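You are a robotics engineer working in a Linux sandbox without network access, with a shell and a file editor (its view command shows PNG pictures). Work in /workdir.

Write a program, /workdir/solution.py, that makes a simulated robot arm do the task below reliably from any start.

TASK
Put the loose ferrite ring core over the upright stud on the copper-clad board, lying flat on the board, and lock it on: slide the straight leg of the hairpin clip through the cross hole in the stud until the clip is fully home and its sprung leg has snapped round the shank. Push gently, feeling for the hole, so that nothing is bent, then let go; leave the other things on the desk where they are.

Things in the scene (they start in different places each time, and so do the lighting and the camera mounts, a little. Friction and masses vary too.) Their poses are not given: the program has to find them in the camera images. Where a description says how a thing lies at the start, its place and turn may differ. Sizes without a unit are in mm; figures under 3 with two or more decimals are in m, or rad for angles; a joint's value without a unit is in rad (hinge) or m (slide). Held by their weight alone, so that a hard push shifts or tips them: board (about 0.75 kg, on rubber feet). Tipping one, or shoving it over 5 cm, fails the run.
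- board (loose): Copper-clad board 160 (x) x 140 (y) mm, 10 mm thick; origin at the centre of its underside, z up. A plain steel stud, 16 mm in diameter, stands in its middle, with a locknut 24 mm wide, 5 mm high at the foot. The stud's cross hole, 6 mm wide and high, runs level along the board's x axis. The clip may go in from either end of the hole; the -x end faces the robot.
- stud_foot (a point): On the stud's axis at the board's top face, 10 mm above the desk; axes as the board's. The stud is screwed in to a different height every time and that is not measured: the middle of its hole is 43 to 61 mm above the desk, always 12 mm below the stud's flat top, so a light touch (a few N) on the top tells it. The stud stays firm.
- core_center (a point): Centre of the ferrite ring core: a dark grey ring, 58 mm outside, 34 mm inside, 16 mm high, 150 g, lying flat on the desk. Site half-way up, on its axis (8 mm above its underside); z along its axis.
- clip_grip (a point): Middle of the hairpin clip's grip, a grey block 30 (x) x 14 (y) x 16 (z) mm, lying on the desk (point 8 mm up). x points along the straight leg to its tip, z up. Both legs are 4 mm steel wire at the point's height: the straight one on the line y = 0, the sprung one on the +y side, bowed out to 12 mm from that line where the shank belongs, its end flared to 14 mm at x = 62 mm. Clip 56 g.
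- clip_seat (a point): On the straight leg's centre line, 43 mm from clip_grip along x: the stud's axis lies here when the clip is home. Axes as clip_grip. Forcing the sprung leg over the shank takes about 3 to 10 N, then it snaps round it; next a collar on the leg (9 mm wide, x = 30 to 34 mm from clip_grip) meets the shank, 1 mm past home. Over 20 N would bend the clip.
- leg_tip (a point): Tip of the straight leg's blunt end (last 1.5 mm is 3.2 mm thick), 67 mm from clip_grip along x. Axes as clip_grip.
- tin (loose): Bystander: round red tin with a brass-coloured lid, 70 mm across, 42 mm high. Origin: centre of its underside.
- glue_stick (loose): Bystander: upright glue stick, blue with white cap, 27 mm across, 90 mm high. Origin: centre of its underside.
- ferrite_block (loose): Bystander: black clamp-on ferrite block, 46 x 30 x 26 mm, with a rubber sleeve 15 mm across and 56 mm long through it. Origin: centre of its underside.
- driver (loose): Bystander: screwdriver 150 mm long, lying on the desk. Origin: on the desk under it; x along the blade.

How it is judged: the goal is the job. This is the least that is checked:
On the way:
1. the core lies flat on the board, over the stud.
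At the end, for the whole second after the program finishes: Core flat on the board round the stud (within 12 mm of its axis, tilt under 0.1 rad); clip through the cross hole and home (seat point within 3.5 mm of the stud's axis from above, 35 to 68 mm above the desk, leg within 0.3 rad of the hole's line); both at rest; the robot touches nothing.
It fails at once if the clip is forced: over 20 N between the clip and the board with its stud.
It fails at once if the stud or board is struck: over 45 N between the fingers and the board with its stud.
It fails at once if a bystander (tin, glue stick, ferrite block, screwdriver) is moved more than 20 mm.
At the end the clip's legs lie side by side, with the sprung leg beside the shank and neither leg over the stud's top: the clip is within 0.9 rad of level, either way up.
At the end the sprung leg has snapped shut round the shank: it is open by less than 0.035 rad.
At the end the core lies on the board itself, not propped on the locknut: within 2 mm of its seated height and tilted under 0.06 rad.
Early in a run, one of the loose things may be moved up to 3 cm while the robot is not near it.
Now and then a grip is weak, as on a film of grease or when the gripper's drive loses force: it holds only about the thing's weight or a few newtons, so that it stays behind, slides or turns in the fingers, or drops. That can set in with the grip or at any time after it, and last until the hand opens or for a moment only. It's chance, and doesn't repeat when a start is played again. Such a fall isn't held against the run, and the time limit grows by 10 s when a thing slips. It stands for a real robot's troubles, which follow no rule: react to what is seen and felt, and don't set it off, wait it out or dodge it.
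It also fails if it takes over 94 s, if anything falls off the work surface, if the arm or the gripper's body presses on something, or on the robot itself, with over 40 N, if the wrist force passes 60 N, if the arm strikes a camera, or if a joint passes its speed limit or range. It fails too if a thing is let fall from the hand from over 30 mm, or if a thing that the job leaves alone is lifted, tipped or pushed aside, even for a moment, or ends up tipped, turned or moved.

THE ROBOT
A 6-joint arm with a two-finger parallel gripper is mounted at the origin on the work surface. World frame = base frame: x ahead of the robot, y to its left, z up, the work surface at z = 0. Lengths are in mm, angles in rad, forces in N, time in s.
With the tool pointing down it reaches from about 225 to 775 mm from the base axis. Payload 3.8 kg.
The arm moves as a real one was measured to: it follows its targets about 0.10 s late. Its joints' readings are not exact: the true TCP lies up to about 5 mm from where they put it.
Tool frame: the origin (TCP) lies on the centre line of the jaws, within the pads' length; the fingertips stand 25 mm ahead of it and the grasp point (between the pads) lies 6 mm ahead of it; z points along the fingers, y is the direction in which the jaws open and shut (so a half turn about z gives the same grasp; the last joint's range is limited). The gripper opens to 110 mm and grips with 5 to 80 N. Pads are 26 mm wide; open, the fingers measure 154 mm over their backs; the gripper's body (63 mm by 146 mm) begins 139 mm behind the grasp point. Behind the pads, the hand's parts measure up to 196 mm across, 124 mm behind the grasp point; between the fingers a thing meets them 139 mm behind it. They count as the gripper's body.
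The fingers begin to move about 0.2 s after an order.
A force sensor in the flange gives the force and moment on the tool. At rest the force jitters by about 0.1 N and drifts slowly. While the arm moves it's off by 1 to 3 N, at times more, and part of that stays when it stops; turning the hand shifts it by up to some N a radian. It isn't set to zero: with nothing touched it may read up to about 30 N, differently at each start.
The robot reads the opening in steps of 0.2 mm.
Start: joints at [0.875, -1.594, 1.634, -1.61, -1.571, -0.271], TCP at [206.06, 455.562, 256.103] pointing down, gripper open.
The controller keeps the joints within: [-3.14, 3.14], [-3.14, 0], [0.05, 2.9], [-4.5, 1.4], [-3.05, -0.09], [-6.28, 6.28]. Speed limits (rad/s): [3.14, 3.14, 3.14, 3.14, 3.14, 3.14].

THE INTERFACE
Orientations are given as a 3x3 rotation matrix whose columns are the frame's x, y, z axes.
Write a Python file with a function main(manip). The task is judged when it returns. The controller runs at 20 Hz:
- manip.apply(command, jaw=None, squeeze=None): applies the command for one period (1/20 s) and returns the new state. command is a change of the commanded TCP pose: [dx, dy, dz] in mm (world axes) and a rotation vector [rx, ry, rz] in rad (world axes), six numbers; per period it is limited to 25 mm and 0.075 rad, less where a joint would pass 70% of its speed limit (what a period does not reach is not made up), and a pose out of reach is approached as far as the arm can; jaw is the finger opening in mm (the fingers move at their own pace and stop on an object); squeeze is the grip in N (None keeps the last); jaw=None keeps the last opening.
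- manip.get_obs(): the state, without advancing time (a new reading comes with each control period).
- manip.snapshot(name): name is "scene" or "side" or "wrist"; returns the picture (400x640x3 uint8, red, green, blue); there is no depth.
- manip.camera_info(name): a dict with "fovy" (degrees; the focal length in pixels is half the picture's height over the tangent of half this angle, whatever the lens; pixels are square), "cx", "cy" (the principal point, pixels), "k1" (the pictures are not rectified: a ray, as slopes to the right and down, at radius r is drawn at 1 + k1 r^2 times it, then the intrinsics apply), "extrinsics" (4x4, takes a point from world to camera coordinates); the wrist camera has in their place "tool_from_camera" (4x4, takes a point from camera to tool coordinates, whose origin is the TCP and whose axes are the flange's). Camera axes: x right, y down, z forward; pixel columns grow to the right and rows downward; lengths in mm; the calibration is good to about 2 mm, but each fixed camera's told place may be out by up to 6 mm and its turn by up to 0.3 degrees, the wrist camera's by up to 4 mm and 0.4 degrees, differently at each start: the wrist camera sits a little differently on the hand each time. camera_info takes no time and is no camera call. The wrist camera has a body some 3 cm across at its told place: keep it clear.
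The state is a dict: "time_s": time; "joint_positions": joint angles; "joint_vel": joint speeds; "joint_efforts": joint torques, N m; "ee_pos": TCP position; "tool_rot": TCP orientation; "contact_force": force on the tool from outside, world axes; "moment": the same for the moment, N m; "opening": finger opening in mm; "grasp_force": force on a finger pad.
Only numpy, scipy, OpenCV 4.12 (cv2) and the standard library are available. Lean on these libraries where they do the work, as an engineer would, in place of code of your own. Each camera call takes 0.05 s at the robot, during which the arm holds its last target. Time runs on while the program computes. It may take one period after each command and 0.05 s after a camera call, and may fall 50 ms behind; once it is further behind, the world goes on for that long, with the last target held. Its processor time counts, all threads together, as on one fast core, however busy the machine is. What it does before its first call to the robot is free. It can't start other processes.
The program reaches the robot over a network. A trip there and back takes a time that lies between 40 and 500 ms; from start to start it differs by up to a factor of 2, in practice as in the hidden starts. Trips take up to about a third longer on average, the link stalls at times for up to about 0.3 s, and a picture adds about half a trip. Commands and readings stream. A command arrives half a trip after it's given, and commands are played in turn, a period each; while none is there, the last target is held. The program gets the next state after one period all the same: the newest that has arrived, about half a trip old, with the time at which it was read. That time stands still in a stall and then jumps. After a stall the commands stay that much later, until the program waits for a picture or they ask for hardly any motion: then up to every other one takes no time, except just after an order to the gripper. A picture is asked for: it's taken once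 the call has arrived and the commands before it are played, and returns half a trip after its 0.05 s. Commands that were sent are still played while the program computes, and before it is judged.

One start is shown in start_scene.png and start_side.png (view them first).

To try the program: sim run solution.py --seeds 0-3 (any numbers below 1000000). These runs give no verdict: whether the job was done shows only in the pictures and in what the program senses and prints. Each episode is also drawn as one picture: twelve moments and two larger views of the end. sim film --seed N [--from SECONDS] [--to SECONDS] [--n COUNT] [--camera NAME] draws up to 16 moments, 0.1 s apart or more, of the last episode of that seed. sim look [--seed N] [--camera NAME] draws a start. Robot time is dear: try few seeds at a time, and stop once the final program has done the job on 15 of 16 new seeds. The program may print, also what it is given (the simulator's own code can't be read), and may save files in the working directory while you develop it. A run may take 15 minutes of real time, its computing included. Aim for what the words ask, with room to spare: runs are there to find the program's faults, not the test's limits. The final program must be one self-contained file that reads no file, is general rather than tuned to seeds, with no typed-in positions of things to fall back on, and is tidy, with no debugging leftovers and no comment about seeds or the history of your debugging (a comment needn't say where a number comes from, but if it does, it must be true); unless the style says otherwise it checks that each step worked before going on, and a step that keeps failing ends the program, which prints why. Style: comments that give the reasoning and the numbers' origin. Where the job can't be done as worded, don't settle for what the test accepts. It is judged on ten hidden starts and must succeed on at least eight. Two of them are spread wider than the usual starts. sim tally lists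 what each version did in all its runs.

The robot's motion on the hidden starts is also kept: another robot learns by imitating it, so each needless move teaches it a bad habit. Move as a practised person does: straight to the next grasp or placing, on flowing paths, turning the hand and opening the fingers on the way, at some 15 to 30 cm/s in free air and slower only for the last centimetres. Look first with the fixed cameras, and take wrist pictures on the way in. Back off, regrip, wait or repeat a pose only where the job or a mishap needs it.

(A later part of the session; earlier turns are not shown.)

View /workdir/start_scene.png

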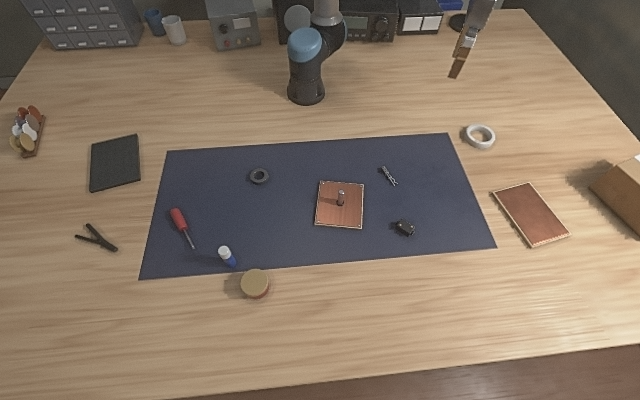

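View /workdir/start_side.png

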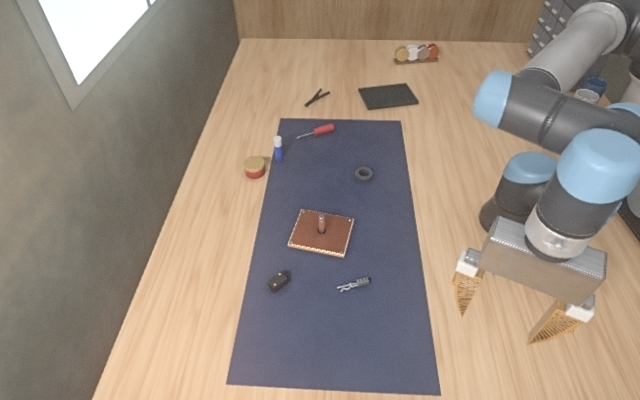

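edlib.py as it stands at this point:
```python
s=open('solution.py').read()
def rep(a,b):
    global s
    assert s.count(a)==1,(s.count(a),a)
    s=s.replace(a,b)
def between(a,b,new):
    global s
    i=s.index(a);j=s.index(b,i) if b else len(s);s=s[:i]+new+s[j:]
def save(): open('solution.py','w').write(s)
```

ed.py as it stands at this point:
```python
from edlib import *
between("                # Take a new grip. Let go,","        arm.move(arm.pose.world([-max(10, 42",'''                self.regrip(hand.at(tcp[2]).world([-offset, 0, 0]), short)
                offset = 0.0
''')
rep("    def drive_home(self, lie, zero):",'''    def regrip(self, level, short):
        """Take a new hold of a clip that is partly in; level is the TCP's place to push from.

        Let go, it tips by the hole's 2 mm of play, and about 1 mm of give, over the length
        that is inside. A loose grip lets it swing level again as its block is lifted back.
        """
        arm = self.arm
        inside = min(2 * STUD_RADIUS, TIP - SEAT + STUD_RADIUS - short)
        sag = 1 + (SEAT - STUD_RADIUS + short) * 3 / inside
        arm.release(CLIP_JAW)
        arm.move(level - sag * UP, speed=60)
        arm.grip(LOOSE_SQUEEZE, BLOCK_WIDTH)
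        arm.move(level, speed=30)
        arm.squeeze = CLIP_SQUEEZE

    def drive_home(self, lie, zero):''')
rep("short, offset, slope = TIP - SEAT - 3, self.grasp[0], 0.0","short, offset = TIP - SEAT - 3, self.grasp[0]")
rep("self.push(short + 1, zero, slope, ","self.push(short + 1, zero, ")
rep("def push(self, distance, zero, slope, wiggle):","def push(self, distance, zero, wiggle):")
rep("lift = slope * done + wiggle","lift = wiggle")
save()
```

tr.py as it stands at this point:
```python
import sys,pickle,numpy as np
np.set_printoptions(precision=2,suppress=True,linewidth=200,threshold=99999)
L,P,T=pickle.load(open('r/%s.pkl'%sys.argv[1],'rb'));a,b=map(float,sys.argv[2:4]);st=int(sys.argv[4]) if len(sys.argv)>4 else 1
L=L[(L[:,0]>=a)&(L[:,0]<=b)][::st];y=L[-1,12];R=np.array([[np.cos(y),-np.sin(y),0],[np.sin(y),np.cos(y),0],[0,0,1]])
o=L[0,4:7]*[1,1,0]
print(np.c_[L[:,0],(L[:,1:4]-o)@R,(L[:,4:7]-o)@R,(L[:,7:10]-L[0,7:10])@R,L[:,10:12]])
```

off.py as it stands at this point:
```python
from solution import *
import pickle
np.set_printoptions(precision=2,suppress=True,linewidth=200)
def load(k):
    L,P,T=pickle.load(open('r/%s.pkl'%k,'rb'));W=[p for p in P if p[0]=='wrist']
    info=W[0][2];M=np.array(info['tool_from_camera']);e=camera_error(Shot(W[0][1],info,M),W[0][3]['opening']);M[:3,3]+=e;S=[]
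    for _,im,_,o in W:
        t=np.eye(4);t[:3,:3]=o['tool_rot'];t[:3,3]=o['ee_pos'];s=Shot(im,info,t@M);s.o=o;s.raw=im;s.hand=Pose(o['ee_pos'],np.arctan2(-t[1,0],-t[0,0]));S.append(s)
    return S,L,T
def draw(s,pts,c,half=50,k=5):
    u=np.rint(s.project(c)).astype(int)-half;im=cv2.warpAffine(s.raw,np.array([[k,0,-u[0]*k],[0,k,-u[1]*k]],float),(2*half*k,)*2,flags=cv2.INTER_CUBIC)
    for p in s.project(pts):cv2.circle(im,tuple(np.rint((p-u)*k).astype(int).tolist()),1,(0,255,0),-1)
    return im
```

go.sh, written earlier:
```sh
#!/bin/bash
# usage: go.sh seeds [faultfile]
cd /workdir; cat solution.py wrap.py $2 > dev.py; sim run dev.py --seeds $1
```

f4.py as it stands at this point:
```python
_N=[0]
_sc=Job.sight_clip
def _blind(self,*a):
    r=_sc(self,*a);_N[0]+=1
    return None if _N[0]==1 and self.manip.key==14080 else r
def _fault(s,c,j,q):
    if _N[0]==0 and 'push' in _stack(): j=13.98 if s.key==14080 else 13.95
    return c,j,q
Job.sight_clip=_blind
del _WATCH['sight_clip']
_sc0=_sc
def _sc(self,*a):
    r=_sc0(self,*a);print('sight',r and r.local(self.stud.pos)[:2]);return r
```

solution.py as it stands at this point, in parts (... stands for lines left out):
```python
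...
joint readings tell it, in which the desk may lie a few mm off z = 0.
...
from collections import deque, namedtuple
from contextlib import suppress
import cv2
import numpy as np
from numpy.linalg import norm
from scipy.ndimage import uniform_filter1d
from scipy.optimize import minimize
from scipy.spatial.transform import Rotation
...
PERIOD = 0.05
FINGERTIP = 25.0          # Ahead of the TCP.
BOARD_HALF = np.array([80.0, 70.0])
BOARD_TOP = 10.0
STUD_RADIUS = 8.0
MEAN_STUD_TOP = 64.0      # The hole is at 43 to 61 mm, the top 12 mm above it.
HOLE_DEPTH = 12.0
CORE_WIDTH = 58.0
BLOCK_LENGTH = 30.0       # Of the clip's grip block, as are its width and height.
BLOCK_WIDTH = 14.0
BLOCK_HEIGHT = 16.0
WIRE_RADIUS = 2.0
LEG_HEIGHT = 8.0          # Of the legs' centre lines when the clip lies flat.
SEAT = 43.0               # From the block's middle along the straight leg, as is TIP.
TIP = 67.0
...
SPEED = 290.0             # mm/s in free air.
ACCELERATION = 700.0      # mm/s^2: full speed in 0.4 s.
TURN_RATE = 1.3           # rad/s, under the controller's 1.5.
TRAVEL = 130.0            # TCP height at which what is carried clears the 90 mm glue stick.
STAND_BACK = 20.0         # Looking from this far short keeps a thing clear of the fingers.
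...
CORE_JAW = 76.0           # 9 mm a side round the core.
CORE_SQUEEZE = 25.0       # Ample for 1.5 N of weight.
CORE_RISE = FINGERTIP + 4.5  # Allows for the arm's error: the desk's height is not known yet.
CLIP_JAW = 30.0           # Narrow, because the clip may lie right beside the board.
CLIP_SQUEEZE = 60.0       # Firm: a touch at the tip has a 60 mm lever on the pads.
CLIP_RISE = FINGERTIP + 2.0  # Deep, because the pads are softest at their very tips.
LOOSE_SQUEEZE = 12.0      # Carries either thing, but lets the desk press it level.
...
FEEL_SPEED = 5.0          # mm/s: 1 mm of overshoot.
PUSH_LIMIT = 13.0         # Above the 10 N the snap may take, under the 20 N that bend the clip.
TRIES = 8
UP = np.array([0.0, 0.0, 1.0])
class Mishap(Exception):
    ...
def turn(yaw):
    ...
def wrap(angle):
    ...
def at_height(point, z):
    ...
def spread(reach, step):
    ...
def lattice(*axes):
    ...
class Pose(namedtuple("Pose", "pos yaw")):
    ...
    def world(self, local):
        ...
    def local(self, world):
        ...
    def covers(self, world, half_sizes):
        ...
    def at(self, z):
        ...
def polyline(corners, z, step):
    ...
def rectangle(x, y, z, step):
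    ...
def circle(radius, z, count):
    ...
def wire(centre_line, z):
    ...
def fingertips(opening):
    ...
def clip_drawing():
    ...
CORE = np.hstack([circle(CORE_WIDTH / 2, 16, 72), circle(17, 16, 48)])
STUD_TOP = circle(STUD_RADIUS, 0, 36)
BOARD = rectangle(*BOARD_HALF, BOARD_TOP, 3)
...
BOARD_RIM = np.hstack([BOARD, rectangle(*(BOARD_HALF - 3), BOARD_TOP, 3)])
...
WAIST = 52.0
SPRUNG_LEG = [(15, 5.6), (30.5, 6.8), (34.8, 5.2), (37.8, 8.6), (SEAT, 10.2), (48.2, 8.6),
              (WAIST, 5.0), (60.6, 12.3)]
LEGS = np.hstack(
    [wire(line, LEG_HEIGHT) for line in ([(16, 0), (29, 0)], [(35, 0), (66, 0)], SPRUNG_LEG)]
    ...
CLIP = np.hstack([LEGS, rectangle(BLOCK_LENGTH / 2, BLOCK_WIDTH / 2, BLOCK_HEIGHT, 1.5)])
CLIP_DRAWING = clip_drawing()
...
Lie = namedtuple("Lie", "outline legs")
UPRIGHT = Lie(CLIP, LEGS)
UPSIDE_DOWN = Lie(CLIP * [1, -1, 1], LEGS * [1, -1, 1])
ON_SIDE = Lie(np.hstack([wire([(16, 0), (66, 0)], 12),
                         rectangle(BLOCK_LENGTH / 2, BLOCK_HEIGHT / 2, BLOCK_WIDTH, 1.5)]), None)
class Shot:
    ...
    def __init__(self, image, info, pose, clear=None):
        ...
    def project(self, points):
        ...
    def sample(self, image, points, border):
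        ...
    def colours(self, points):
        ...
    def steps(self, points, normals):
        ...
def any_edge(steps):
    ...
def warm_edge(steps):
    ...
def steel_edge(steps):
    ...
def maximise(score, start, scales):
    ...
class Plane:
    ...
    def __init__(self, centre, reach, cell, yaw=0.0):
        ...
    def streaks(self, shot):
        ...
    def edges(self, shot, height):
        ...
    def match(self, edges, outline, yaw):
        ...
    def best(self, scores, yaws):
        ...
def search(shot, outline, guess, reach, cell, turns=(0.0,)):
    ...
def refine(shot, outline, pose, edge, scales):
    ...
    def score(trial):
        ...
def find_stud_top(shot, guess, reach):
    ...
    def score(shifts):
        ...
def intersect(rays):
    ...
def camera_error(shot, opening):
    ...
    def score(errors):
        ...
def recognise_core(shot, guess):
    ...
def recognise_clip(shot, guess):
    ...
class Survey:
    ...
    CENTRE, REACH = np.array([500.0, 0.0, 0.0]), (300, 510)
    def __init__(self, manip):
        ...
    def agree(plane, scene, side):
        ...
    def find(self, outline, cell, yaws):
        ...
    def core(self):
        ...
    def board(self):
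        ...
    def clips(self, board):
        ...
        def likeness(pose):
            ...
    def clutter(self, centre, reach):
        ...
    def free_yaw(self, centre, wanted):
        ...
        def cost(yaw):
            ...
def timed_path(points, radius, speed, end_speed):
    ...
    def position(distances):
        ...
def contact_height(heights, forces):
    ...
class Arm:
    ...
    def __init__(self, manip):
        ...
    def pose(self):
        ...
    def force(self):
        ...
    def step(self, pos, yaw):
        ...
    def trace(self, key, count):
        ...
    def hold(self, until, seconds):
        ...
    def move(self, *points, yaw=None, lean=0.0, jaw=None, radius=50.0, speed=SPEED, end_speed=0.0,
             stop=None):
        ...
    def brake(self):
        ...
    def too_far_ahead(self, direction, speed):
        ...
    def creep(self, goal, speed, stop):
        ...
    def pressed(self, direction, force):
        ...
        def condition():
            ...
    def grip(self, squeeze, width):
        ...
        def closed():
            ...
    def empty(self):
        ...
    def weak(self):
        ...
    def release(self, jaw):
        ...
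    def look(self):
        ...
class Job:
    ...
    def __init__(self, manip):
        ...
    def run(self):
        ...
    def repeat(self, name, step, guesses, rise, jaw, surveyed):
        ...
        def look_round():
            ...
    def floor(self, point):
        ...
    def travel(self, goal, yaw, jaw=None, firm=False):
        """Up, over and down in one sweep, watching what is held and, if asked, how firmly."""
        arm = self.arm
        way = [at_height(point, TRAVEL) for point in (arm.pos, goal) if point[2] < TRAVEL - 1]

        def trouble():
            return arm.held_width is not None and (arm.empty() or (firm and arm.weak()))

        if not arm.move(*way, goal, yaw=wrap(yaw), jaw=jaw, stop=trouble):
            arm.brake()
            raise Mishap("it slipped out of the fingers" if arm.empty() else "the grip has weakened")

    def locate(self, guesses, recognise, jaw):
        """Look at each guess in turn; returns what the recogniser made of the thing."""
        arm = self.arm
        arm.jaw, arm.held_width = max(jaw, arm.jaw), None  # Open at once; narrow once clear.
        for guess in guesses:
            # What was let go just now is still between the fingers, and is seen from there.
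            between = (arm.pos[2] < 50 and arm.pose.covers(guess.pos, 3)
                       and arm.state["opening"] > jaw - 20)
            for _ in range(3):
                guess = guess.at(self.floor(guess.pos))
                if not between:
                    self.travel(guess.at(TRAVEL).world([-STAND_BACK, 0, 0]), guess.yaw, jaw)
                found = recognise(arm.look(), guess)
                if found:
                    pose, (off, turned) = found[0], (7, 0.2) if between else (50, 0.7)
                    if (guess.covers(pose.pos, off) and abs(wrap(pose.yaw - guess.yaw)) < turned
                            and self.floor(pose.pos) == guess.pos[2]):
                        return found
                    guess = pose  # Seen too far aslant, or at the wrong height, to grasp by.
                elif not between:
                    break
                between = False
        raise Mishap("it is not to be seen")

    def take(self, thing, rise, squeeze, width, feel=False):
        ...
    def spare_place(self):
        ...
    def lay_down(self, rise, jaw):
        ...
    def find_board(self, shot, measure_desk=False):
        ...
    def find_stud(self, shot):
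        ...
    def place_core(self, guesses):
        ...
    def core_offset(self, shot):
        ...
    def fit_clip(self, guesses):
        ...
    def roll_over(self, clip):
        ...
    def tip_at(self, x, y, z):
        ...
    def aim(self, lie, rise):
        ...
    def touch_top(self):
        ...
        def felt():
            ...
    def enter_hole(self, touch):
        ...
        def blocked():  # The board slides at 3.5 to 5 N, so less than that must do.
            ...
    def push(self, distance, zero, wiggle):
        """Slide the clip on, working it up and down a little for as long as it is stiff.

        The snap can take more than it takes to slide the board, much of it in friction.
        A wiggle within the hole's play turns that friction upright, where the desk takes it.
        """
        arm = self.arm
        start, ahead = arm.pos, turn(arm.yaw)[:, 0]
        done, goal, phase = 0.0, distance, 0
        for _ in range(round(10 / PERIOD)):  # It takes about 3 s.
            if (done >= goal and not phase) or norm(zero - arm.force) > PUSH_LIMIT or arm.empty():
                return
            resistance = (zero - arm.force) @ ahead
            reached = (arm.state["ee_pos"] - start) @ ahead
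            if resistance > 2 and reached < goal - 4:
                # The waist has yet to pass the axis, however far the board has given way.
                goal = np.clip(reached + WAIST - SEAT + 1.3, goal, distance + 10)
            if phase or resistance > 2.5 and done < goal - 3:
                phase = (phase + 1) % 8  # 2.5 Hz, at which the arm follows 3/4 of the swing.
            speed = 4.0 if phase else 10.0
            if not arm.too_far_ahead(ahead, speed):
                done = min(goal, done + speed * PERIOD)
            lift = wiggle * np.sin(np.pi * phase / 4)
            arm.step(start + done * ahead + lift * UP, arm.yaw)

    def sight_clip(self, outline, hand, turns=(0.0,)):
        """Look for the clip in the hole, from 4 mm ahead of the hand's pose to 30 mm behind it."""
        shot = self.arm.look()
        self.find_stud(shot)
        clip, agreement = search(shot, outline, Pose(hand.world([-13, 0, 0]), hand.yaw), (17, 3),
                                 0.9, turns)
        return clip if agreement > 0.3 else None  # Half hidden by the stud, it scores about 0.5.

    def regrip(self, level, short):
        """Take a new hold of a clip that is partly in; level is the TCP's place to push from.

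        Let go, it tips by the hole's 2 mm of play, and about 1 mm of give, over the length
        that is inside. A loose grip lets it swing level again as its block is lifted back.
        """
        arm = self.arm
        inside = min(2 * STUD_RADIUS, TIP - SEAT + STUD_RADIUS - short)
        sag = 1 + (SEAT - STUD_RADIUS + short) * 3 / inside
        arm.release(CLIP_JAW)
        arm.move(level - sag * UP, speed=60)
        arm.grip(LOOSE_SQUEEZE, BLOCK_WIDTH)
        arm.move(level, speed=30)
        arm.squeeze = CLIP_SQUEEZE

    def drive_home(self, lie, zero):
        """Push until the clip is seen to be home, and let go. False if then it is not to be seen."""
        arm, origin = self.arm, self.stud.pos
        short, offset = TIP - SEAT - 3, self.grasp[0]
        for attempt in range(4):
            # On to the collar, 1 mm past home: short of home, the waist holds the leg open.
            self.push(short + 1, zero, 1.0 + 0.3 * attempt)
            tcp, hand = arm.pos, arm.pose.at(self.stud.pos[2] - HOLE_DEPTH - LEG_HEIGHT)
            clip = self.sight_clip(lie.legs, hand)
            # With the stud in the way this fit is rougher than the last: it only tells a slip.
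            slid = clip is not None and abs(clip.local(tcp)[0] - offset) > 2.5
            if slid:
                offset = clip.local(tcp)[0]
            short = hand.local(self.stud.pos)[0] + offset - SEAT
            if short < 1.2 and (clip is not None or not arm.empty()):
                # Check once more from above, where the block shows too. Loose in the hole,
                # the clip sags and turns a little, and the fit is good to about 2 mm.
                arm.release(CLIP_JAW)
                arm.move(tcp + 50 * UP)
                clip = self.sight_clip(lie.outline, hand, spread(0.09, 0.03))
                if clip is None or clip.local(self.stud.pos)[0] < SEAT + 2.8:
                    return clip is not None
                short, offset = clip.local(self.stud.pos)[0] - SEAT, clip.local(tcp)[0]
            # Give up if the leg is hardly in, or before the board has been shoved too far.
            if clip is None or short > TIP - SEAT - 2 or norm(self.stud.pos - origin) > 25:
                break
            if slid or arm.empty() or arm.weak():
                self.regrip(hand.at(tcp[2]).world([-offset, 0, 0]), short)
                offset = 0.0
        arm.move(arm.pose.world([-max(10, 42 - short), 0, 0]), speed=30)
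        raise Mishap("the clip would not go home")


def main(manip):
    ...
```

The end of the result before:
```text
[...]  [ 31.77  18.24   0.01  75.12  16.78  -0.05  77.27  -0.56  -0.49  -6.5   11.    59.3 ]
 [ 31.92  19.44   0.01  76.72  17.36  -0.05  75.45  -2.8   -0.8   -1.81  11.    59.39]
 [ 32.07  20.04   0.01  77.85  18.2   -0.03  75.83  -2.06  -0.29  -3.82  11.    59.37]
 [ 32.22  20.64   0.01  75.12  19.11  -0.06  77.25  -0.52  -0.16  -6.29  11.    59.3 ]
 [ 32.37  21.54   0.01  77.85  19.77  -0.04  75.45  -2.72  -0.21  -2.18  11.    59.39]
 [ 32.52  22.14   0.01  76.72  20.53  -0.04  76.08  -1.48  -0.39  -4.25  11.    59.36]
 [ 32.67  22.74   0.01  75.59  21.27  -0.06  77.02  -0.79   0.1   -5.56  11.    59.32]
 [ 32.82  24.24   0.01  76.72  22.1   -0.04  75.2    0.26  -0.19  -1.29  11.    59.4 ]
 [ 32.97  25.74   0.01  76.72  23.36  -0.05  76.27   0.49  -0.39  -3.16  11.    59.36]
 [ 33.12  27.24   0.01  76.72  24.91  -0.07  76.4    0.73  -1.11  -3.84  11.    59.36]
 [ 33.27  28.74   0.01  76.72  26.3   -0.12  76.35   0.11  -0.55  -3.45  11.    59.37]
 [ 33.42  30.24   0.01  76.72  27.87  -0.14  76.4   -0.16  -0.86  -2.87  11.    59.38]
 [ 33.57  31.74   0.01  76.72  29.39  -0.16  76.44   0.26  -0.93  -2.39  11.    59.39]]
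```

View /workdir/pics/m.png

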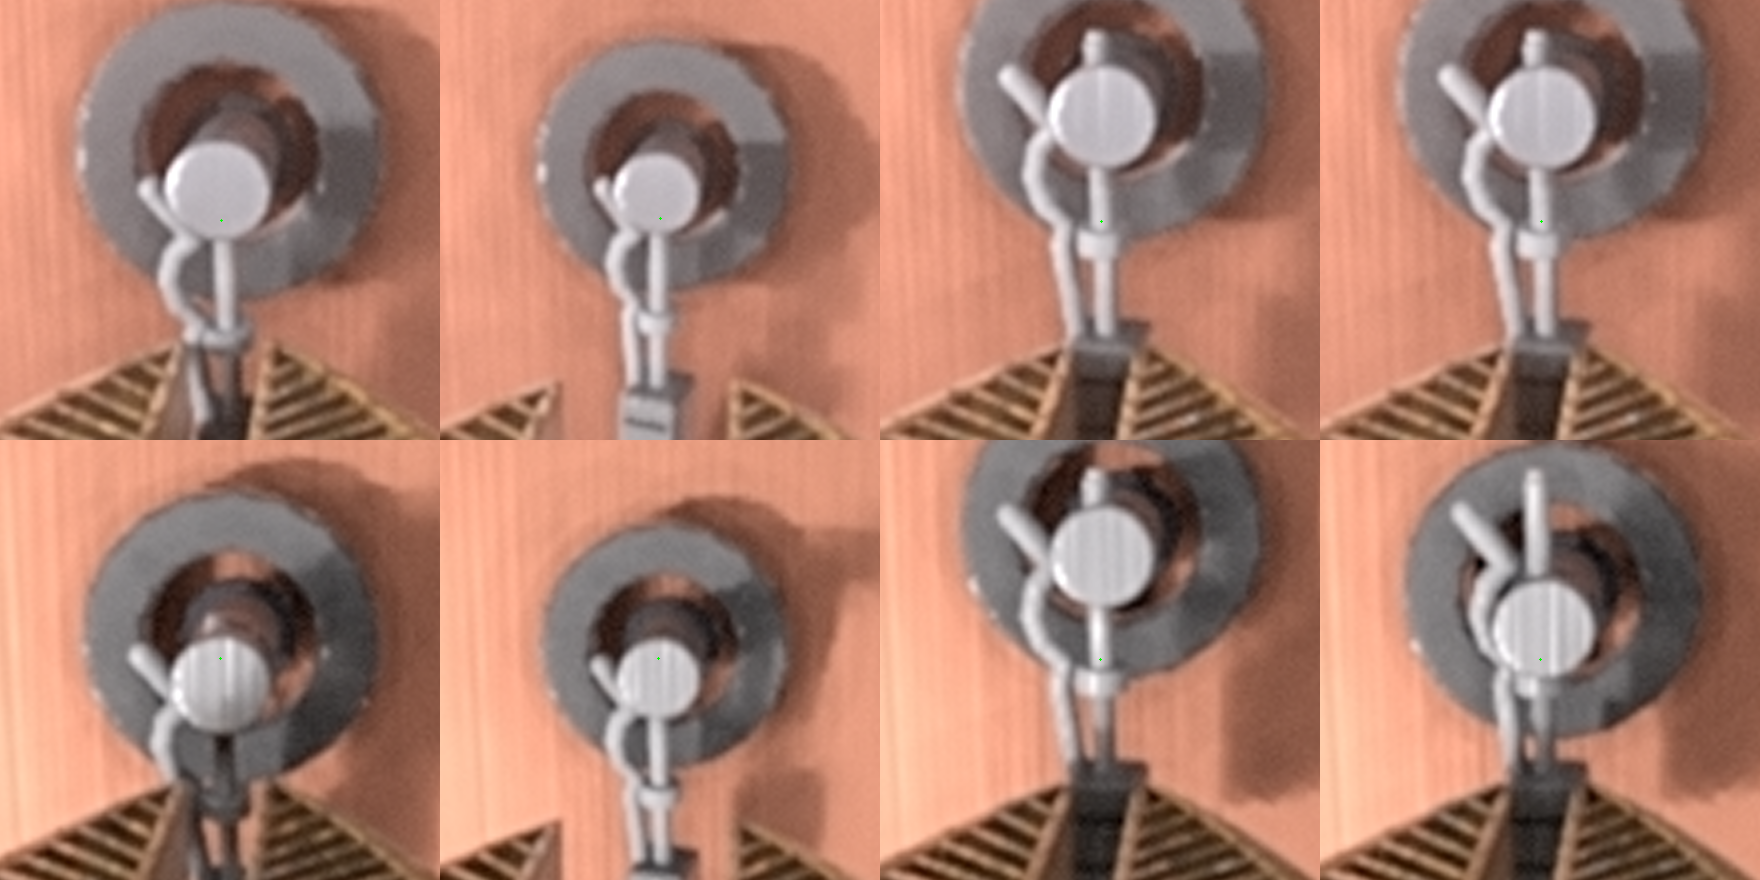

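```bash
cd /workdir && cat > ed.py <<'E'
from edlib import *
rep('''        A wiggle within the hole's play turns that friction upright, where the desk takes it.
''','''        A wiggle within the hole's play turns that friction upright, where the desk takes it.
        A steady upright force means that the leg binds in the hole; the hand gives way to it.
''')
rep("done, goal, phase = 0.0, distance, 0","done, goal, phase, lift = 0.0, distance, 0, 0.0")
between("            speed = 4.0 if phase else 10.0","    def sight_clip(",'''            # The mean is over one wiggle, and the first newton may be the sensor's wander.
            # At 3.5 N/mm this gain takes 0.6 s to act, no faster than the readings return.
            upright = arm.trace("contact_force", 8)[:, 2].mean() - zero[2]
            lift += 0.5 * PERIOD * (upright - np.clip(upright, -1, 1))
            speed = 4.0 if phase else 10.0
            if abs(upright) < 2 and not arm.too_far_ahead(ahead, speed):
                done = min(goal, done + speed * PERIOD)
            height = lift + wiggle * np.sin(np.pi * phase / 4)
            arm.step(start + done * ahead + height * UP, arm.yaw)

''')
rep('''        """Take a new hold of a clip that is partly in; level is the TCP's place to push from.

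        Let go, it tips''','''        """Take a new hold of a clip that is partly in; returns the force sensor's zero.

        Level is the TCP's place to push from. Let go, it tips''')
between("        Level is the TCP's place","        arm = self.arm\n        inside",'''        Let go, the clip tips by the hole's 2 mm of play, and about 1 mm of give, over the
        length that is inside. A loose grip lets it swing level again as the hand rises, and
        stopping 1.5 mm low leaves the pads unstrained. Level is the TCP's place to push from.
        """
''')
rep('''        arm.move(level, speed=30)
        arm.squeeze = CLIP_SQUEEZE
''','''        zero = np.median(arm.trace("contact_force", 6), axis=0)
        arm.move(level - 1.5 * UP, speed=30)
        arm.squeeze = CLIP_SQUEEZE
        arm.hold(lambda: not arm.weak(), 0.6)
        return zero
''')
rep('''                self.regrip(hand.at(tcp[2]).world([-offset, 0, 0]), short)
                offset = 0.0
''','''                zero, offset = self.regrip(hand.at(tcp[2]).world([-offset, 0, 0]), short), 0.0
''')
rep("A loose grip lets it swing level again as the hand rises, and\n        stopping 1.5 mm low leaves the pads unstrained.","A loose grip lets it swing level again as the hand rises, and\n        stopping 1.5 mm low limits the strain in the pads.")
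save()
E
python3 ed.py; grep -n "def regrip" -A 22 solution.py; ./go.sh 20,21 f4.py | cut -c1-200;  python3 tr.py 14080 24 29 3
```

```text
1039:    def regrip(self, level, short):
1040-        """Take a new hold of a clip that is partly in; returns the force sensor's zero.
1041-
1042-        Let go, the clip tips by the hole's 2 mm of play, and about 1 mm of give, over the
1043-        length that is inside. A loose grip lets it swing level again as the hand rises, and
1044-        stopping 1.5 mm low limits the strain in the pads. Level is the TCP's place to push from.
1045-        """
1046-        arm = self.arm
1047-        inside = min(2 * STUD_RADIUS, TIP - SEAT + STUD_RADIUS - short)
1048-        sag = 1 + (SEAT - STUD_RADIUS + short) * 3 / inside
1049-        arm.release(CLIP_JAW)
1050-        arm.move(level - sag * UP, speed=60)
1051-        arm.grip(LOOSE_SQUEEZE, BLOCK_WIDTH)
1052-        zero = np.median(arm.trace("contact_force", 6), axis=0)
1053-        arm.move(level - 1.5 * UP, speed=30)
1054-        arm.squeeze = CLIP_SQUEEZE
1055-        arm.hold(lambda: not arm.weak(), 0.6)
1056-        return zero
1057-
1058-    def drive_home(self, lie, zero):
1059-        """Push until the clip is seen to be home, and let go. False if then it is not to be seen."""
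1060-        arm, origin = self.arm, self.stud.pos
1061-        short, offset = TIP - SEAT - 3, self.grasp[0]
seed 20: ran (53.22 s, 1.44 s of it while the program computed)
  peaks (forces smoothed over 0.04 s; joint_speed as a share of its limit): {'wrist_N': 21.01, 'joint_speed': 0.27}
  printed:
          camera_error [ 0.02 -0.68  0.48] | core 0.85 [513.56 375.85   0.  ]@0.000
      4.2 take open 55.2
          board 0.65 | stud_top 6.08 [ 0.12 -0.08] | board 0.57 | core_offset 0.58 [1.17 0.37] | stud_top 4.16 [ 0.13 -1.53]
      9.2 place_core 0.61 [526.14  54.61   2.21]@0.042 top 62.6 land -1.2
          clip 0.67 48 [ 458.79 -261.67    2.21]@-0.129 up
     12.9 take open 11.4
          board 0.94 | stud_top 9.51 [-0.28 -0.03]
     15.3 aim 0.69 [ 0.14 -0.59 27.  ]
          touch_top 1.88 2.93 | enter_hole 0 0 | push 22.00 22.00 | board 0.60 | stud_top 7.30 [ 0.18 -0.33]
     21.3 sight [61.68 -0.78]
          board 0.67 | stud_top 6.36 [ 0.08 -0.1 ]
     22.7 sight [60.34 -0.14]
          push 18.34 28.34 | board 0.64 | stud_top 8.07 [-0.15 -0.24]
     32.0 sight [53.81 -1.64]
          push 10.53 20.53 | board 0.63 | stud_top 8.22 [-0.35 -0.27]
     36.5 sight [53.27 -1.73]
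     37.7 drive_home 2 9.00 0.00 board [-40.66   1.31]
     37.7 Mishap in fitting the clip: the clip would not go home.
          lay_down  | clip 0.50 120 [ 325.64 -102.07    2.21]@-0.284 up
     42.1 take open 11.4
          board 0.92 | stud_top 9.62 [-0.24 -0.03]
     44.1 aim 0.67 [ 0.13 -0.58 27.  ]
          touch_top 3.09 1.95 | enter_hole 0 0 | push 22.00 22.07 | board 0.61 | stud_top 6.12 [-0.02 -0.5 ]
     50.5 sight [42.48 -1.73]
          board 0.70 | stud_top 5.36 [-0.04 -0.43]
     51.9 sight [42.17 -0.98]
     51.9 drive_home 0 0.13 0.13 board [-0.87  1.38]
     51.9 Done: the core is seated and the clip is home.
     51.9 key 14080
seed 21: ran (33.17 s, 0.74 s of it while the program computed)
  peaks (forces smoothed over 0.04 s; joint_speed as a share of its limit): {'wrist_N': 13.23, 'joint_speed': 0.24}
  printed:
          camera_error [ 1.42 -0.44 -0.91] | core 0.91 [ 554.11 -200.82    0.  ]@-0.400
      5.6 take open 54.8
          board 0.71 | stud_top 6.79 [-0.62  0.08] | board 0.55 | core_offset 0.53 [0.39 1.  ] | stud_top 8.47 [-1.08 -1.14]
     10.7 place_core 0.53 [585.17  76.55   3.32]@-0.350 top 66.7 land -1.0
          clip 0.72 48 [423.78 337.36   3.32]@0.612 up
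     14.4 take open 11.2
          board 0.90 | stud_top 9.93 [-0.58  0.14]
     16.6 aim 0.60 [ 1.74 -0.31 27.  ]
          touch_top 1.89 3.10 | enter_hole 0 0 | push 22.00 25.46 | board 0.57 | stud_top 8.01 [-0.52  0.02]
     23.0 sight [56.37 -2.28]
          push 14.37 19.64 | board 0.57 | stud_top 7.21 [-0.42 -0.14]
     30.3 sight [43.16 -1.63]
          board 0.68 | stud_top 6.46 [-0.48 -0.32]
     31.8 sight [42.69 -2.14]
     31.8 drive_home 1 0.16 4.47 board [-2.1   1.77]
     31.8 Done: the core is seated and the clip is home.
     31.8 key 15666
seed 20 drawn, picture: /workdir/pics/film_75_20.png
seed 21 drawn, picture: /workdir/pics/film_75_21.png
2 run
[[24.02 -0.43 -0.02 59.86  0.    0.   61.62  0.    0.    0.   29.91  0.  ]
 [24.18 -0.43 -0.02 59.86 -0.47 -0.01 59.88 -0.14 -0.92  0.58 29.91  0.  ]
 [24.33 -0.43 -0.02 59.86 -0.52 -0.03 59.83 -0.69 -0.71  0.38 12.74 11.57]
 [24.48 -0.43 -0.02 60.66 -0.51 -0.04 59.82 -0.78 -0.74  0.51 12.74 11.57]
 [24.63 -0.43 -0.02 64.97 -0.58 -0.01 60.05 -0.99 -0.47 -0.54 12.74 11.56]
 [24.78 -0.43 -0.02 69.28 -0.7  -0.01 63.23 -0.7  -0.1  -1.34 12.54 11.59]
 [24.93 -0.43 -0.02 70.07 -0.67  0.02 67.25 -0.39 -0.19 -2.16 12.35 11.65]
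 [25.08 -0.43 -0.02 70.   -0.83  0.09 69.56 -0.17 -0.1  -5.51 10.81 59.13]
 [25.23 -0.43 -0.02 69.78 -0.82  0.09 69.63  0.36  0.   -5.61 10.81 59.13]
 [25.38 -0.43 -0.02 69.45 -0.81  0.08 69.47  0.37 -0.34 -5.33 10.81 59.14]
 [25.53 -0.43 -0.02 69.08 -0.78  0.09 69.21  0.18  0.03 -4.76 10.81 59.15]
 [25.68 -0.43 -0.02 68.73 -0.74  0.07 68.91  0.08 -0.25 -4.27 10.81 59.16]
 [25.83 -0.43 -0.02 68.41 -0.72  0.07 68.55  0.38 -0.26 -3.59 10.81 59.17]
 [25.98 -0.43 -0.02 68.14 -0.68  0.06 68.26  0.08 -0.32 -3.02 10.81 59.18]
 [26.12 -0.43 -0.02 67.92 -0.66  0.05 68.02 -0.21 -0.67 -2.54 10.81 59.2 ]
 [26.27 -0.43 -0.02 67.74 -0.62  0.06 67.81 -0.31 -0.5  -1.81 10.81 59.2 ]
 [26.43 -0.43 -0.02 67.61 -0.61  0.04 67.64 -0.13 -0.38 -1.42 10.81 59.21]
 [26.58 -0.43 -0.02 67.5  -0.59  0.03 67.5  -0.11 -0.38 -1.33 10.81 59.22]
 [26.73  0.07 -0.02 67.43 -0.56  0.04 67.41  0.04 -0.46 -1.09 10.81 59.22]
 [26.88  1.57 -0.03 67.37 -0.44  0.07 67.31 -0.38 -0.45 -1.01 10.81 59.23]
 [27.03  3.07 -0.03 67.33  0.83  0.04 67.24 -1.15  0.28 -1.41 10.81 59.23]
 [27.18  4.57 -0.03 67.29  2.18  0.14 67.1  -2.28  0.85 -0.73 10.81 59.25]
 [27.32  6.07 -0.03 67.27  3.58  0.23 67.09 -3.48  1.25  0.23 10.81 59.27]
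 [27.48  6.67 -0.03 68.18  5.02  0.31 67.03 -3.24  2.16  0.83 10.81 59.29]
 [27.63  7.27 -0.03 65.96  6.06  0.31 67.98 -2.61  2.28 -1.03 10.81 59.25]
 [27.77  8.17 -0.03 68.18  6.54  0.29 66.44 -5.04  2.42  2.65 10.81 59.37]
 [27.93  8.77 -0.03 67.26  7.33  0.22 67.03 -4.16  1.24  0.68 10.81 59.33]
 [28.07  9.37 -0.03 66.35  8.03  0.15 67.7  -3.85  0.58 -0.31 10.81 59.28]
 [28.23 10.27 -0.03 68.56  8.59  0.13 66.08 -5.22  0.54  3.76 10.81 59.38]
 [28.38 10.87 -0.03 66.35  9.47  0.09 67.59 -2.87  0.34  0.15 10.81 59.28]
 [28.52 11.77 -0.03 67.26 10.12  0.07 67.1  -4.35  0.43  1.33 10.81 59.31]
 [28.68 12.37 -0.03 68.18 10.75  0.07 66.36 -5.03  0.43  2.33 10.81 59.36]
 [28.83 12.97 -0.03 65.97 11.66  0.04 67.91 -3.77  0.5  -1.09 10.81 59.26]
 [28.98 13.87 -0.03 68.18 12.2   0.03 66.43 -5.69 -0.04  2.99 10.81 59.37]]
```

```bash
cd /workdir && cat > t16.py <<'E'
from off import *
import re,sys
I=[]
for k,i in (('14080',6),('14080',-1),('15666',-1),('8402',-1)):
    S,L,T=load(k);t=[x for x in T if 'place_core' in x][-1]
    p=np.array(re.search(r'\[(.*?)\]',t).group(1).split(),float);yaw=float(re.search(r'@(\S+)',t).group(1));b=Pose(p,yaw);top=float(re.search(r'top (\S+)',t).group(1))
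    s=S[i];B,a=search(s,BOARD,b,48,3.,spread(.25,.05));B=refine(s,BOARD_RIM,B,warm_edge,(1,1,0,.01));st=find_stud_top(s,B.at(S[i-1].hand.pos[2]-19+12),(1.6,1.6))
    O=CLIP[:,(CLIP[0,:,0]<35)|(CLIP[0,:,1]>4)]
    def model(v):
        R=turn(st.yaw)@Rotation.from_euler('ZYX',[v[2],-v[3],v[4]]).as_matrix()
        return st.world([-8,v[1],-13])+(O[0]-[35+v[0],0,8])@R.T,O[1]@R.T
    res=[]
    for a0 in (0.1,.2,.3,.4):
      for r0 in (0,-.2,-.4):
        res.append(maximise(lambda v:any_edge(s.steps(*model(v))),np.array([17. if i==6 else 0,0,0,a0,r0]),np.array([1,1,.04,.05,.1])))
    res.sort(key=lambda r:-r[1]);print(k,i,*['%s %.2f'%r for r in res[:3]])
    P=model(res[0][0])[0];I.append(draw(s,P,P.mean(0),45,5))
cv2.imwrite('pics/m.png',np.hstack(I)[...,::-1])
E
python3 t16.py
```

View /workdir/pics/m.png

```text
14080 6 [19.26  1.13 -0.04  0.31 -0.26] 6.41 [19.33  1.15 -0.04  0.32 -0.26] 6.41 [19.29  1.04 -0.04  0.32 -0.25] 6.41
14080 -1 [ 0.54  1.8  -0.06  0.38 -0.3 ] 6.84 [ 0.94  1.69 -0.05  0.27 -0.29] 6.82 [ 0.91  1.64 -0.05  0.26 -0.28] 6.82
15666 -1 [ 0.62  1.56  0.01 -0.    0.08] 7.02 [ 0.5   1.31 -0.02  0.27  0.11] 7.00 [ 0.44  1.4  -0.03  0.26 -0.08] 6.94
8402 -1 [ 0.96  2.26 -0.01 -0.02 -0.38] 7.26 [ 1.35  2.01 -0.04  0.24 -0.33] 7.19 [ 0.59  1.9  -0.06  0.36 -0.28] 7.19
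```

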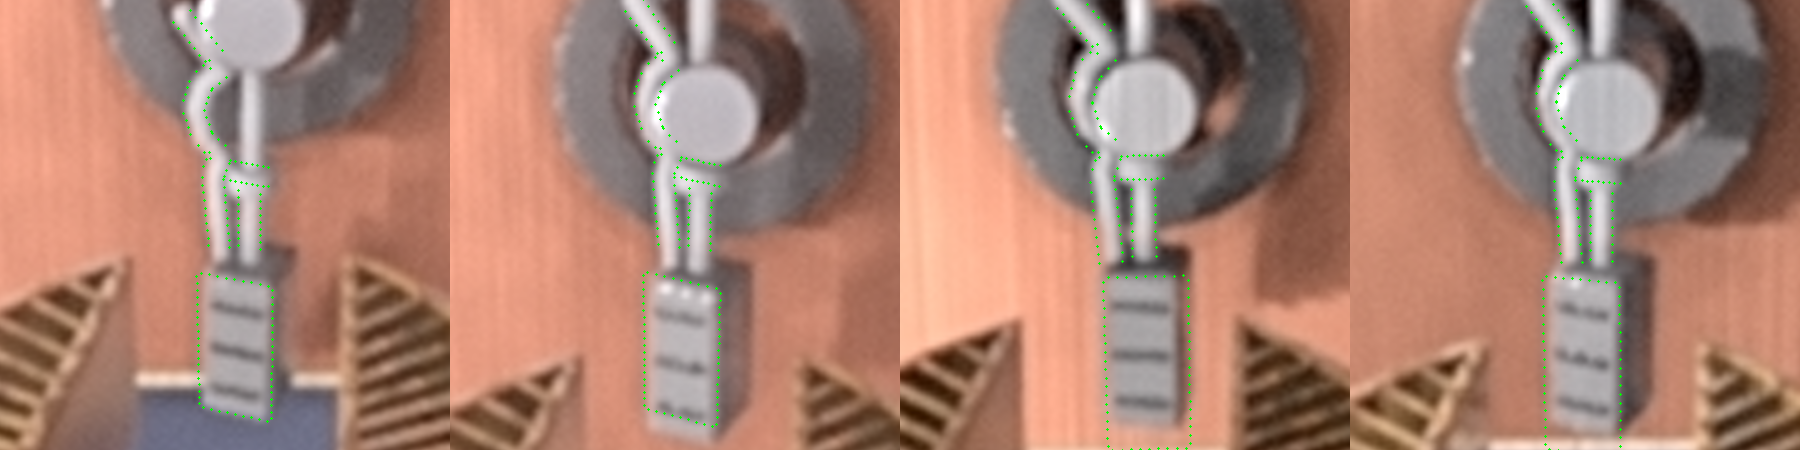

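```bash
cd /workdir && cat > ed.py <<'E'
from edlib import *
between("    def regrip(","def main(",'''    def regrip(self, hand, short):
        """Take hold of a clip that hangs partly in the hole; returns the force sensor's zero.

        In pictures it tips by 4 mm over the length that is inside. Pushed like that it would
        wedge, so the hand leans to match, and straightens again about the hole's mouth.
        """
        arm = self.arm
        lean = 4 / np.clip(TIP - SEAT + STUD_RADIUS - short, 12, 2 * STUD_RADIUS)
        height = CLIP_RISE - LEG_HEIGHT
        mouth = Pose(hand.world([hand.local(self.stud.pos)[0] - STUD_RADIUS, 0, -height]), hand.yaw)
        lever = [STUD_RADIUS - SEAT - short, 0, height]
        arm.move(mouth.world(Rotation.from_euler("y", -lean).apply(lever) - UP), lean=lean, speed=80)
        arm.grip(CLIP_SQUEEZE, BLOCK_WIDTH)
        zero = np.median(arm.trace("contact_force", 6), axis=0)
        arm.move(mouth.world(lever), speed=20)
        return zero

    def drive_home(self, lie, zero):
        """Push until the clip is seen to be home, and let go. False if then it is not to be seen."""
        arm, origin = self.arm, self.stud.pos
        short, offset = TIP - SEAT - 3, self.grasp[0]
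        for attempt in range(4):
            # On to the collar, 1 mm past home: short of home, the waist holds the leg open.
            self.push(short + 1, zero, 1.0 + 0.3 * attempt)
            hand = arm.pose
            clip = self.sight_clip(lie.legs, hand)
            # With the stud in the way this fit is rougher than the last: it only tells a slip.
            firm = (clip is not None and abs(clip.local(hand.pos)[0] - offset) < 2.5
                    and not (arm.empty() or arm.weak()))
            short = hand.local(self.stud.pos)[0] + offset - SEAT
            if short < 1.2 or not firm:
                # Let go and check from above, where the block shows too. The clip sags, so
                # this fit is good to about 2 mm only, and tends to put it too far in.
                arm.release(CLIP_JAW)
                arm.move(hand.pos + 50 * UP)
                clip = self.sight_clip(lie.outline, hand, spread(0.09, 0.03))
                if clip is None and firm:
                    return False
                if clip is None:
                    raise Mishap("the clip is not in the hole")
                if clip.local(self.stud.pos)[0] < SEAT + 2.8:
                    return True
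                short, offset = clip.local(self.stud.pos)[0] - SEAT + 2, 0.0
                zero = self.regrip(hand, short)
            if norm(self.stud.pos - origin) > 25:  # One more push could shove the board over 5 cm.
                break
        arm.move(arm.pose.world([short - 42, 0, 0]), speed=30)  # The tip ends 10 mm clear.
        raise Mishap("the clip would not go home")


''')
between("        clip, agreement = search(shot, outline, Pose(hand.world([-13","        return clip if agreement > 0.3",'''        guess = Pose(hand.world([-13, 0, 0]), hand.yaw).at(self.stud.pos[2] - HOLE_DEPTH - LEG_HEIGHT)
        clip, agreement = search(shot, outline, guess, (17, 3), 0.9, turns)
''')
save()
E
python3 ed.py; sed -i 's/ and self.manip.key==14080 else r/ and False else r/' f4.py; ./go.sh 20,22 f4.py | cut -c1-200;  python3 tr.py 14080 23 29 3
```

```text
seed 20: ran (31.65 s, 0.61 s of it while the program computed)
  peaks (forces smoothed over 0.04 s; joint_speed as a share of its limit): {'wrist_N': 12.87, 'joint_speed': 0.55}
  printed:
          camera_error [-0.   -0.78  0.4 ] | core 0.85 [513.63 375.79   0.  ]@0.000
      4.1 take open 55.2
          board 0.65 | stud_top 6.08 [ 0.19 -0.02] | board 0.57 | core_offset 0.59 [1.16 0.35] | stud_top 4.24 [ 0.05 -1.53]
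      9.1 place_core 0.61 [526.15  54.5    2.23]@0.042 top 62.8 land -1.2
          clip 0.68 48 [ 458.85 -261.82    2.23]@-0.129 up
     12.9 take open 11.4
          board 0.94 | stud_top 9.51 [-0.32 -0.02]
     15.2 aim 0.68 [ 0.12 -0.51 27.  ]
          touch_top 1.59 2.95 | enter_hole 0 0 | push 22.00 22.00 | board 0.60 | stud_top 7.22 [ 0.25 -0.31]
     21.2 sight [61.78  0.07]
          board 0.68 | stud_top 6.64 [ 0.49 -0.23]
     22.6 sight [60.71  0.62]
          push 20.71 20.71 | board 0.60 | stud_top 5.51 [-0.07 -0.46]
     28.9 sight [43.07 -1.52]
          board 0.70 | stud_top 5.24 [-0.01 -0.59]
     30.3 sight [42.72 -1.88]
     30.3 drive_home 1 -0.30 0.00 board [-0.81  1.48]
     30.3 Done: the core is seated and the clip is home.
     30.3 key 14080
seed 22: ran (30.1 s, 0.75 s of it while the program computed)
  peaks (forces smoothed over 0.04 s; joint_speed as a share of its limit): {'wrist_N': 7.87, 'joint_speed': 0.41}
  printed:
          camera_error [-0.93 -0.17 -2.98] | core 0.92 [455.58 225.17   0.  ]@0.100
      4.2 take open 55.4
          board 0.76 | stud_top 7.96 [-1.    0.14] | board 0.53 | core_offset 0.59 [-0.8   1.21] | stud_top 8.97 [-0.43 -1.29]
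      9.7 place_core 0.53 [552.33  40.02   3.25]@0.161 top 64.6 land -4.0
          clip 0.73 48 [ 554.58 -103.07    3.25]@-0.212 up
     12.9 take open 8.9
          board 0.93 | stud_top 10.06 [-1.02  0.21]
     14.7 aim 0.63 [ 0.75 -0.61 27.  ]
          touch_top 0.58 0.91 | enter_hole 0 0 | push 22.00 22.13 | board 0.59 | stud_top 7.92 [-0.66  0.05]
     21.2 sight [56.95 -1.63]
          board 0.67 | stud_top 7.75 [-0.79  0.07]
     22.6 sight [56.92 -1.47]
          push 16.92 16.92 | board 0.59 | stud_top 7.34 [-0.56 -0.07]
     27.4 sight [43.09 -1.25]
          board 0.70 | stud_top 6.38 [-0.6 -0.4]
     28.8 sight [42.2  -1.26]
     28.8 drive_home 1 -0.93 0.00 board [-0.34  1.22]
     28.8 Done: the core is seated and the clip is home.
     28.8 key 6144
seed 20 drawn, picture: /workdir/pics/film_77_20.png
seed 22 drawn, picture: /workdir/pics/film_77_22.png
2 run
[[ 23.03  -5.3    0.14  98.75   0.     0.   111.78   0.     0.     0.    29.91   0.  ]
 [ 23.18  -8.99   0.14  87.88  -4.66   0.22 101.41  -1.68  -0.17  -0.2   29.91   0.  ]
 [ 23.33 -12.69   0.14  76.95  -7.97   0.12  91.21  -1.09  -0.33   0.34  29.91   0.  ]
 [ 23.48 -16.4    0.14  66.02 -11.34   0.13  80.95  -0.44  -0.32   1.2   29.91   0.  ]
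 [ 23.63 -20.06   0.14  55.24 -15.24   0.12  69.39  -1.    -0.31   1.06  29.91   0.  ]
 [ 23.77 -21.11   0.14  52.14 -18.55   0.12  59.62  -1.51  -0.3    0.96  29.91   0.  ]
 [ 23.93 -21.11   0.14  52.14 -21.03   0.16  52.64  -1.51  -0.58   0.53  29.91   0.  ]
 [ 24.08 -21.11   0.14  52.14 -21.14   0.15  52.12  -1.01  -0.58   0.81  25.28   0.  ]
 [ 24.23 -21.11   0.14  52.14 -21.18   0.17  52.08  -1.58  -0.86   0.87  11.58  59.09]
 [ 24.38 -20.69   0.14  54.72 -21.18   0.16  52.1   -1.52  -0.85   0.69  11.58  59.09]
 [ 24.52 -20.22   0.14  57.59 -21.26   0.22  53.26  -2.46  -0.13  -1.34  11.58  59.12]
 [ 24.68 -19.74   0.14  60.45 -20.87   0.19  55.89  -1.6   -0.27  -2.64  11.58  59.14]
 [ 24.83 -19.27   0.14  63.32 -20.1    0.18  59.12  -0.97  -0.3   -1.03  11.58  59.16]
 [ 24.98 -18.8    0.14  66.18 -19.45   0.14  62.02  -0.63  -0.74  -0.53  11.58  59.19]
 [ 25.13 -18.33   0.14  69.05 -18.73   0.1   65.22   0.31  -0.24   0.41  11.58  59.24]
 [ 25.27 -17.91   0.14  71.63 -18.21   0.08  68.     1.29  -1.06   0.25  11.58  59.24]
 [ 25.43 -16.41   0.14  71.63 -17.89   0.13  70.83   0.37  -1.18  -1.97  11.58  59.21]
 [ 25.58 -14.91   0.14  71.59 -16.94   0.15  71.56   0.27  -0.51  -2.15  11.58  59.21]
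 [ 25.73 -14.91   0.14  71.48 -15.64   0.18  71.53   0.09  -0.29  -2.02  11.58  59.21]
 [ 25.88 -14.91   0.14  71.35 -15.08   0.24  71.41  -0.    -0.01  -1.85  11.58  59.21]
 [ 26.03 -14.91   0.14  71.22 -15.04   0.24  71.3   -0.08  -0.42  -1.64  11.58  59.21]
 [ 26.18 -14.91   0.14  71.1  -15.05   0.24  71.18  -0.26  -0.31  -1.65  11.58  59.21]
 [ 26.33 -14.91   0.14  70.98 -15.03   0.23  71.06  -0.12  -0.35  -1.56  11.58  59.21]
 [ 26.48 -14.91   0.14  70.88 -15.05   0.25  70.93  -0.07  -0.26  -1.54  11.58  59.21]
 [ 26.62 -14.91   0.14  70.78 -15.02   0.24  70.86  -0.04  -0.18  -1.15  11.58  59.21]
 [ 26.78 -14.91   0.14  70.7  -15.03   0.25  70.74   0.02  -0.26  -0.84  11.58  59.22]
 [ 26.93 -13.41   0.14  70.63 -15.01   0.23  70.68  -0.41  -0.06  -0.68  11.58  59.22]
 [ 27.08 -11.91   0.14  70.58 -14.14   0.3   70.57  -1.34   0.71  -0.44  11.58  59.23]
 [ 27.23 -10.41   0.14  70.54 -12.62   0.39  70.52  -1.96   1.47  -0.4   11.58  59.23]
 [ 27.38  -8.91   0.14  70.51 -11.22   0.5   70.43  -1.9    2.5    0.23  11.58  59.25]
 [ 27.52  -7.41   0.14  70.5   -9.76   0.57  70.42  -2.4    2.62   0.15  11.58  59.25]
 [ 27.68  -5.91   0.14  70.5   -8.38   0.48  70.34  -3.8    2.02   0.76  11.58  59.25]
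 [ 27.82  -4.41   0.14  70.5   -6.88   0.45  70.38  -2.1    2.69   0.51  11.58  59.25]
 [ 27.98  -2.91   0.14  70.5   -5.04   0.45  70.48  -0.17   2.05  -0.82  11.58  59.24]
 [ 28.12  -1.41   0.14  70.5   -3.39   0.41  70.59   2.33   1.05  -0.84  11.58  59.23]
 [ 28.27   0.09   0.14  70.48  -2.07   0.38  70.49   0.88   1.04  -0.44  11.58  59.23]
 [ 28.43   1.59   0.14  70.45  -0.39   0.32  70.52   1.12   1.28  -0.71  11.58  59.22]
 [ 28.57   2.81   0.14  70.42   0.99   0.26  70.47   0.98   0.48  -0.76  11.58  59.22]
 [ 28.96   2.81   0.14  70.42   2.76   0.16  70.4   -0.35  -0.1   -0.65  11.58  59.22]]
```

```bash
cd /workdir && python3 - <<'E'
import pickle,numpy as np
np.set_printoptions(precision=2,suppress=True)
for k,ts in(('14080',(17.3,24.2,28.9,29.3)),('6144',(17.2,24.1,27.4,27.8))):
    L,P,T=pickle.load(open('r/%s.pkl'%k,'rb'))
    print(k,*[np.median(L[(L[:,0]>t-.2)&(L[:,0]<=t+.1)][:,7:10],0) for t in ts])
E
python3 tr.py 6144 23 28 3
```

```text
14080 [17.83 -4.79  2.69] [15.46 -4.96  3.76] [16.62 -4.24  2.2 ] [16.91 -4.22  1.93]
6144 [ -4.22  -6.49 -14.26] [ -4.1   -5.84 -15.55] [ -8.58  -6.46 -15.53] [ -5.79  -6.45 -15.97]
[[ 23.    -5.08   0.12  98.65   0.     0.   112.73   0.     0.     0.    29.91   0.  ]
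 [ 23.15  -8.59   0.12  87.72  -4.28   0.17 101.72  -1.85   0.31  -1.54  29.91   0.  ]
 [ 23.29 -12.11   0.12  76.78  -7.45   0.09  91.7    0.74   0.38  -0.71  29.91   0.  ]
 [ 23.45 -15.62   0.12  65.85 -11.01   0.08  80.14  -0.11   0.51  -0.91  29.91   0.  ]
 [ 23.6  -17.74   0.12  59.27 -14.49   0.09  69.26  -0.23   0.77  -0.55  29.91   0.  ]
 [ 23.75 -17.74   0.12  59.27 -17.43   0.18  60.58   0.38  -0.12  -2.06  29.91   0.  ]
 [ 23.9  -17.74   0.12  59.27 -17.76   0.14  59.29   0.32   0.32  -0.82  29.91   0.  ]
 [ 24.04 -17.74   0.12  59.27 -17.82   0.19  59.2   -0.64   1.1   -0.73   9.65  60.02]
 [ 24.2  -17.6    0.12  59.91 -17.83   0.21  59.19  -0.7    0.93  -0.75   9.65  60.01]
 [ 24.35 -16.99   0.12  62.68 -17.87   0.24  59.4   -0.75   1.13  -1.51   9.65  60.01]
 [ 24.49 -16.38   0.12  65.44 -17.6    0.3   61.32  -1.36   1.39  -2.28   9.65  60.01]
 [ 24.65 -15.77   0.12  68.21 -16.76   0.26  64.36  -1.4    1.4   -1.79   9.65  60.01]
 [ 24.8  -15.17   0.12  70.97 -15.98   0.25  67.22  -0.53   1.67  -1.63   9.65  60.01]
 [ 24.94 -14.62   0.12  73.46 -15.27   0.24  69.91  -0.36   1.31  -1.06   9.65  60.01]
 [ 25.1  -13.12   0.12  73.46 -14.62   0.25  72.77  -1.25   1.65  -1.46   9.65  60.01]
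 [ 25.24 -11.62   0.12  73.46 -13.74   0.3   73.31  -2.7    1.28  -0.94   9.65  60.01]
 [ 25.4  -10.72   0.12  74.76 -12.39   0.34  73.24  -2.68   2.17  -1.14   9.65  60.02]
 [ 25.54 -10.12   0.12  72.54 -11.18   0.36  74.06  -1.96   2.32  -1.2    9.65  60.02]
 [ 25.7   -9.22   0.12  73.46 -10.58   0.36  73.16  -3.3    1.59  -0.96   9.65  60.03]
 [ 25.85  -8.62   0.12  74.38 -10.15   0.4   72.58  -4.35   2.53  -0.43   9.65  60.03]
 [ 25.99  -8.02   0.12  72.16  -9.25   0.41  74.15  -3.9    2.42  -0.74   9.65  60.03]
 [ 26.15  -6.82   0.12  73.46  -8.4    0.4   72.56  -2.04   2.36  -0.55   9.65  60.03]
 [ 26.3   -5.32   0.12  73.46  -7.4    0.42  73.09  -0.86   2.05  -1.06   9.65  60.03]
 [ 26.45  -3.82   0.12  73.46  -5.7    0.38  73.44   0.39   1.55  -1.23   9.65  60.02]
 [ 26.6   -2.32   0.12  73.46  -4.3    0.32  73.42  -0.93   1.73  -0.86   9.65  60.02]
 [ 26.74  -0.82   0.12  73.46  -2.86   0.3   73.43  -0.22   1.64  -0.9    9.65  60.01]
 [ 26.9    0.68   0.12  73.46  -1.32   0.24  73.41  -0.85   1.25  -0.93   9.65  60.01]
 [ 27.05   2.18   0.12  73.46   0.17   0.15  73.41  -1.45   0.38  -1.65   9.65  60.  ]
 [ 27.42   2.3    0.12  73.46   1.78   0.29  73.17  -5.14   1.17  -0.75   9.65  60.01]
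 [ 27.57   2.3    0.12  73.46   1.8    0.27  73.18  -5.23   1.03  -0.71   9.65  60.01]
 [ 27.71   2.3    0.12  73.46   1.79   0.29  73.17  -3.74   0.79  -1.72  14.47   0.28]
 [ 27.86   2.3    0.12  76.76   2.29   0.14  73.46  -1.02   0.53  -1.33  29.34   0.  ]]
```

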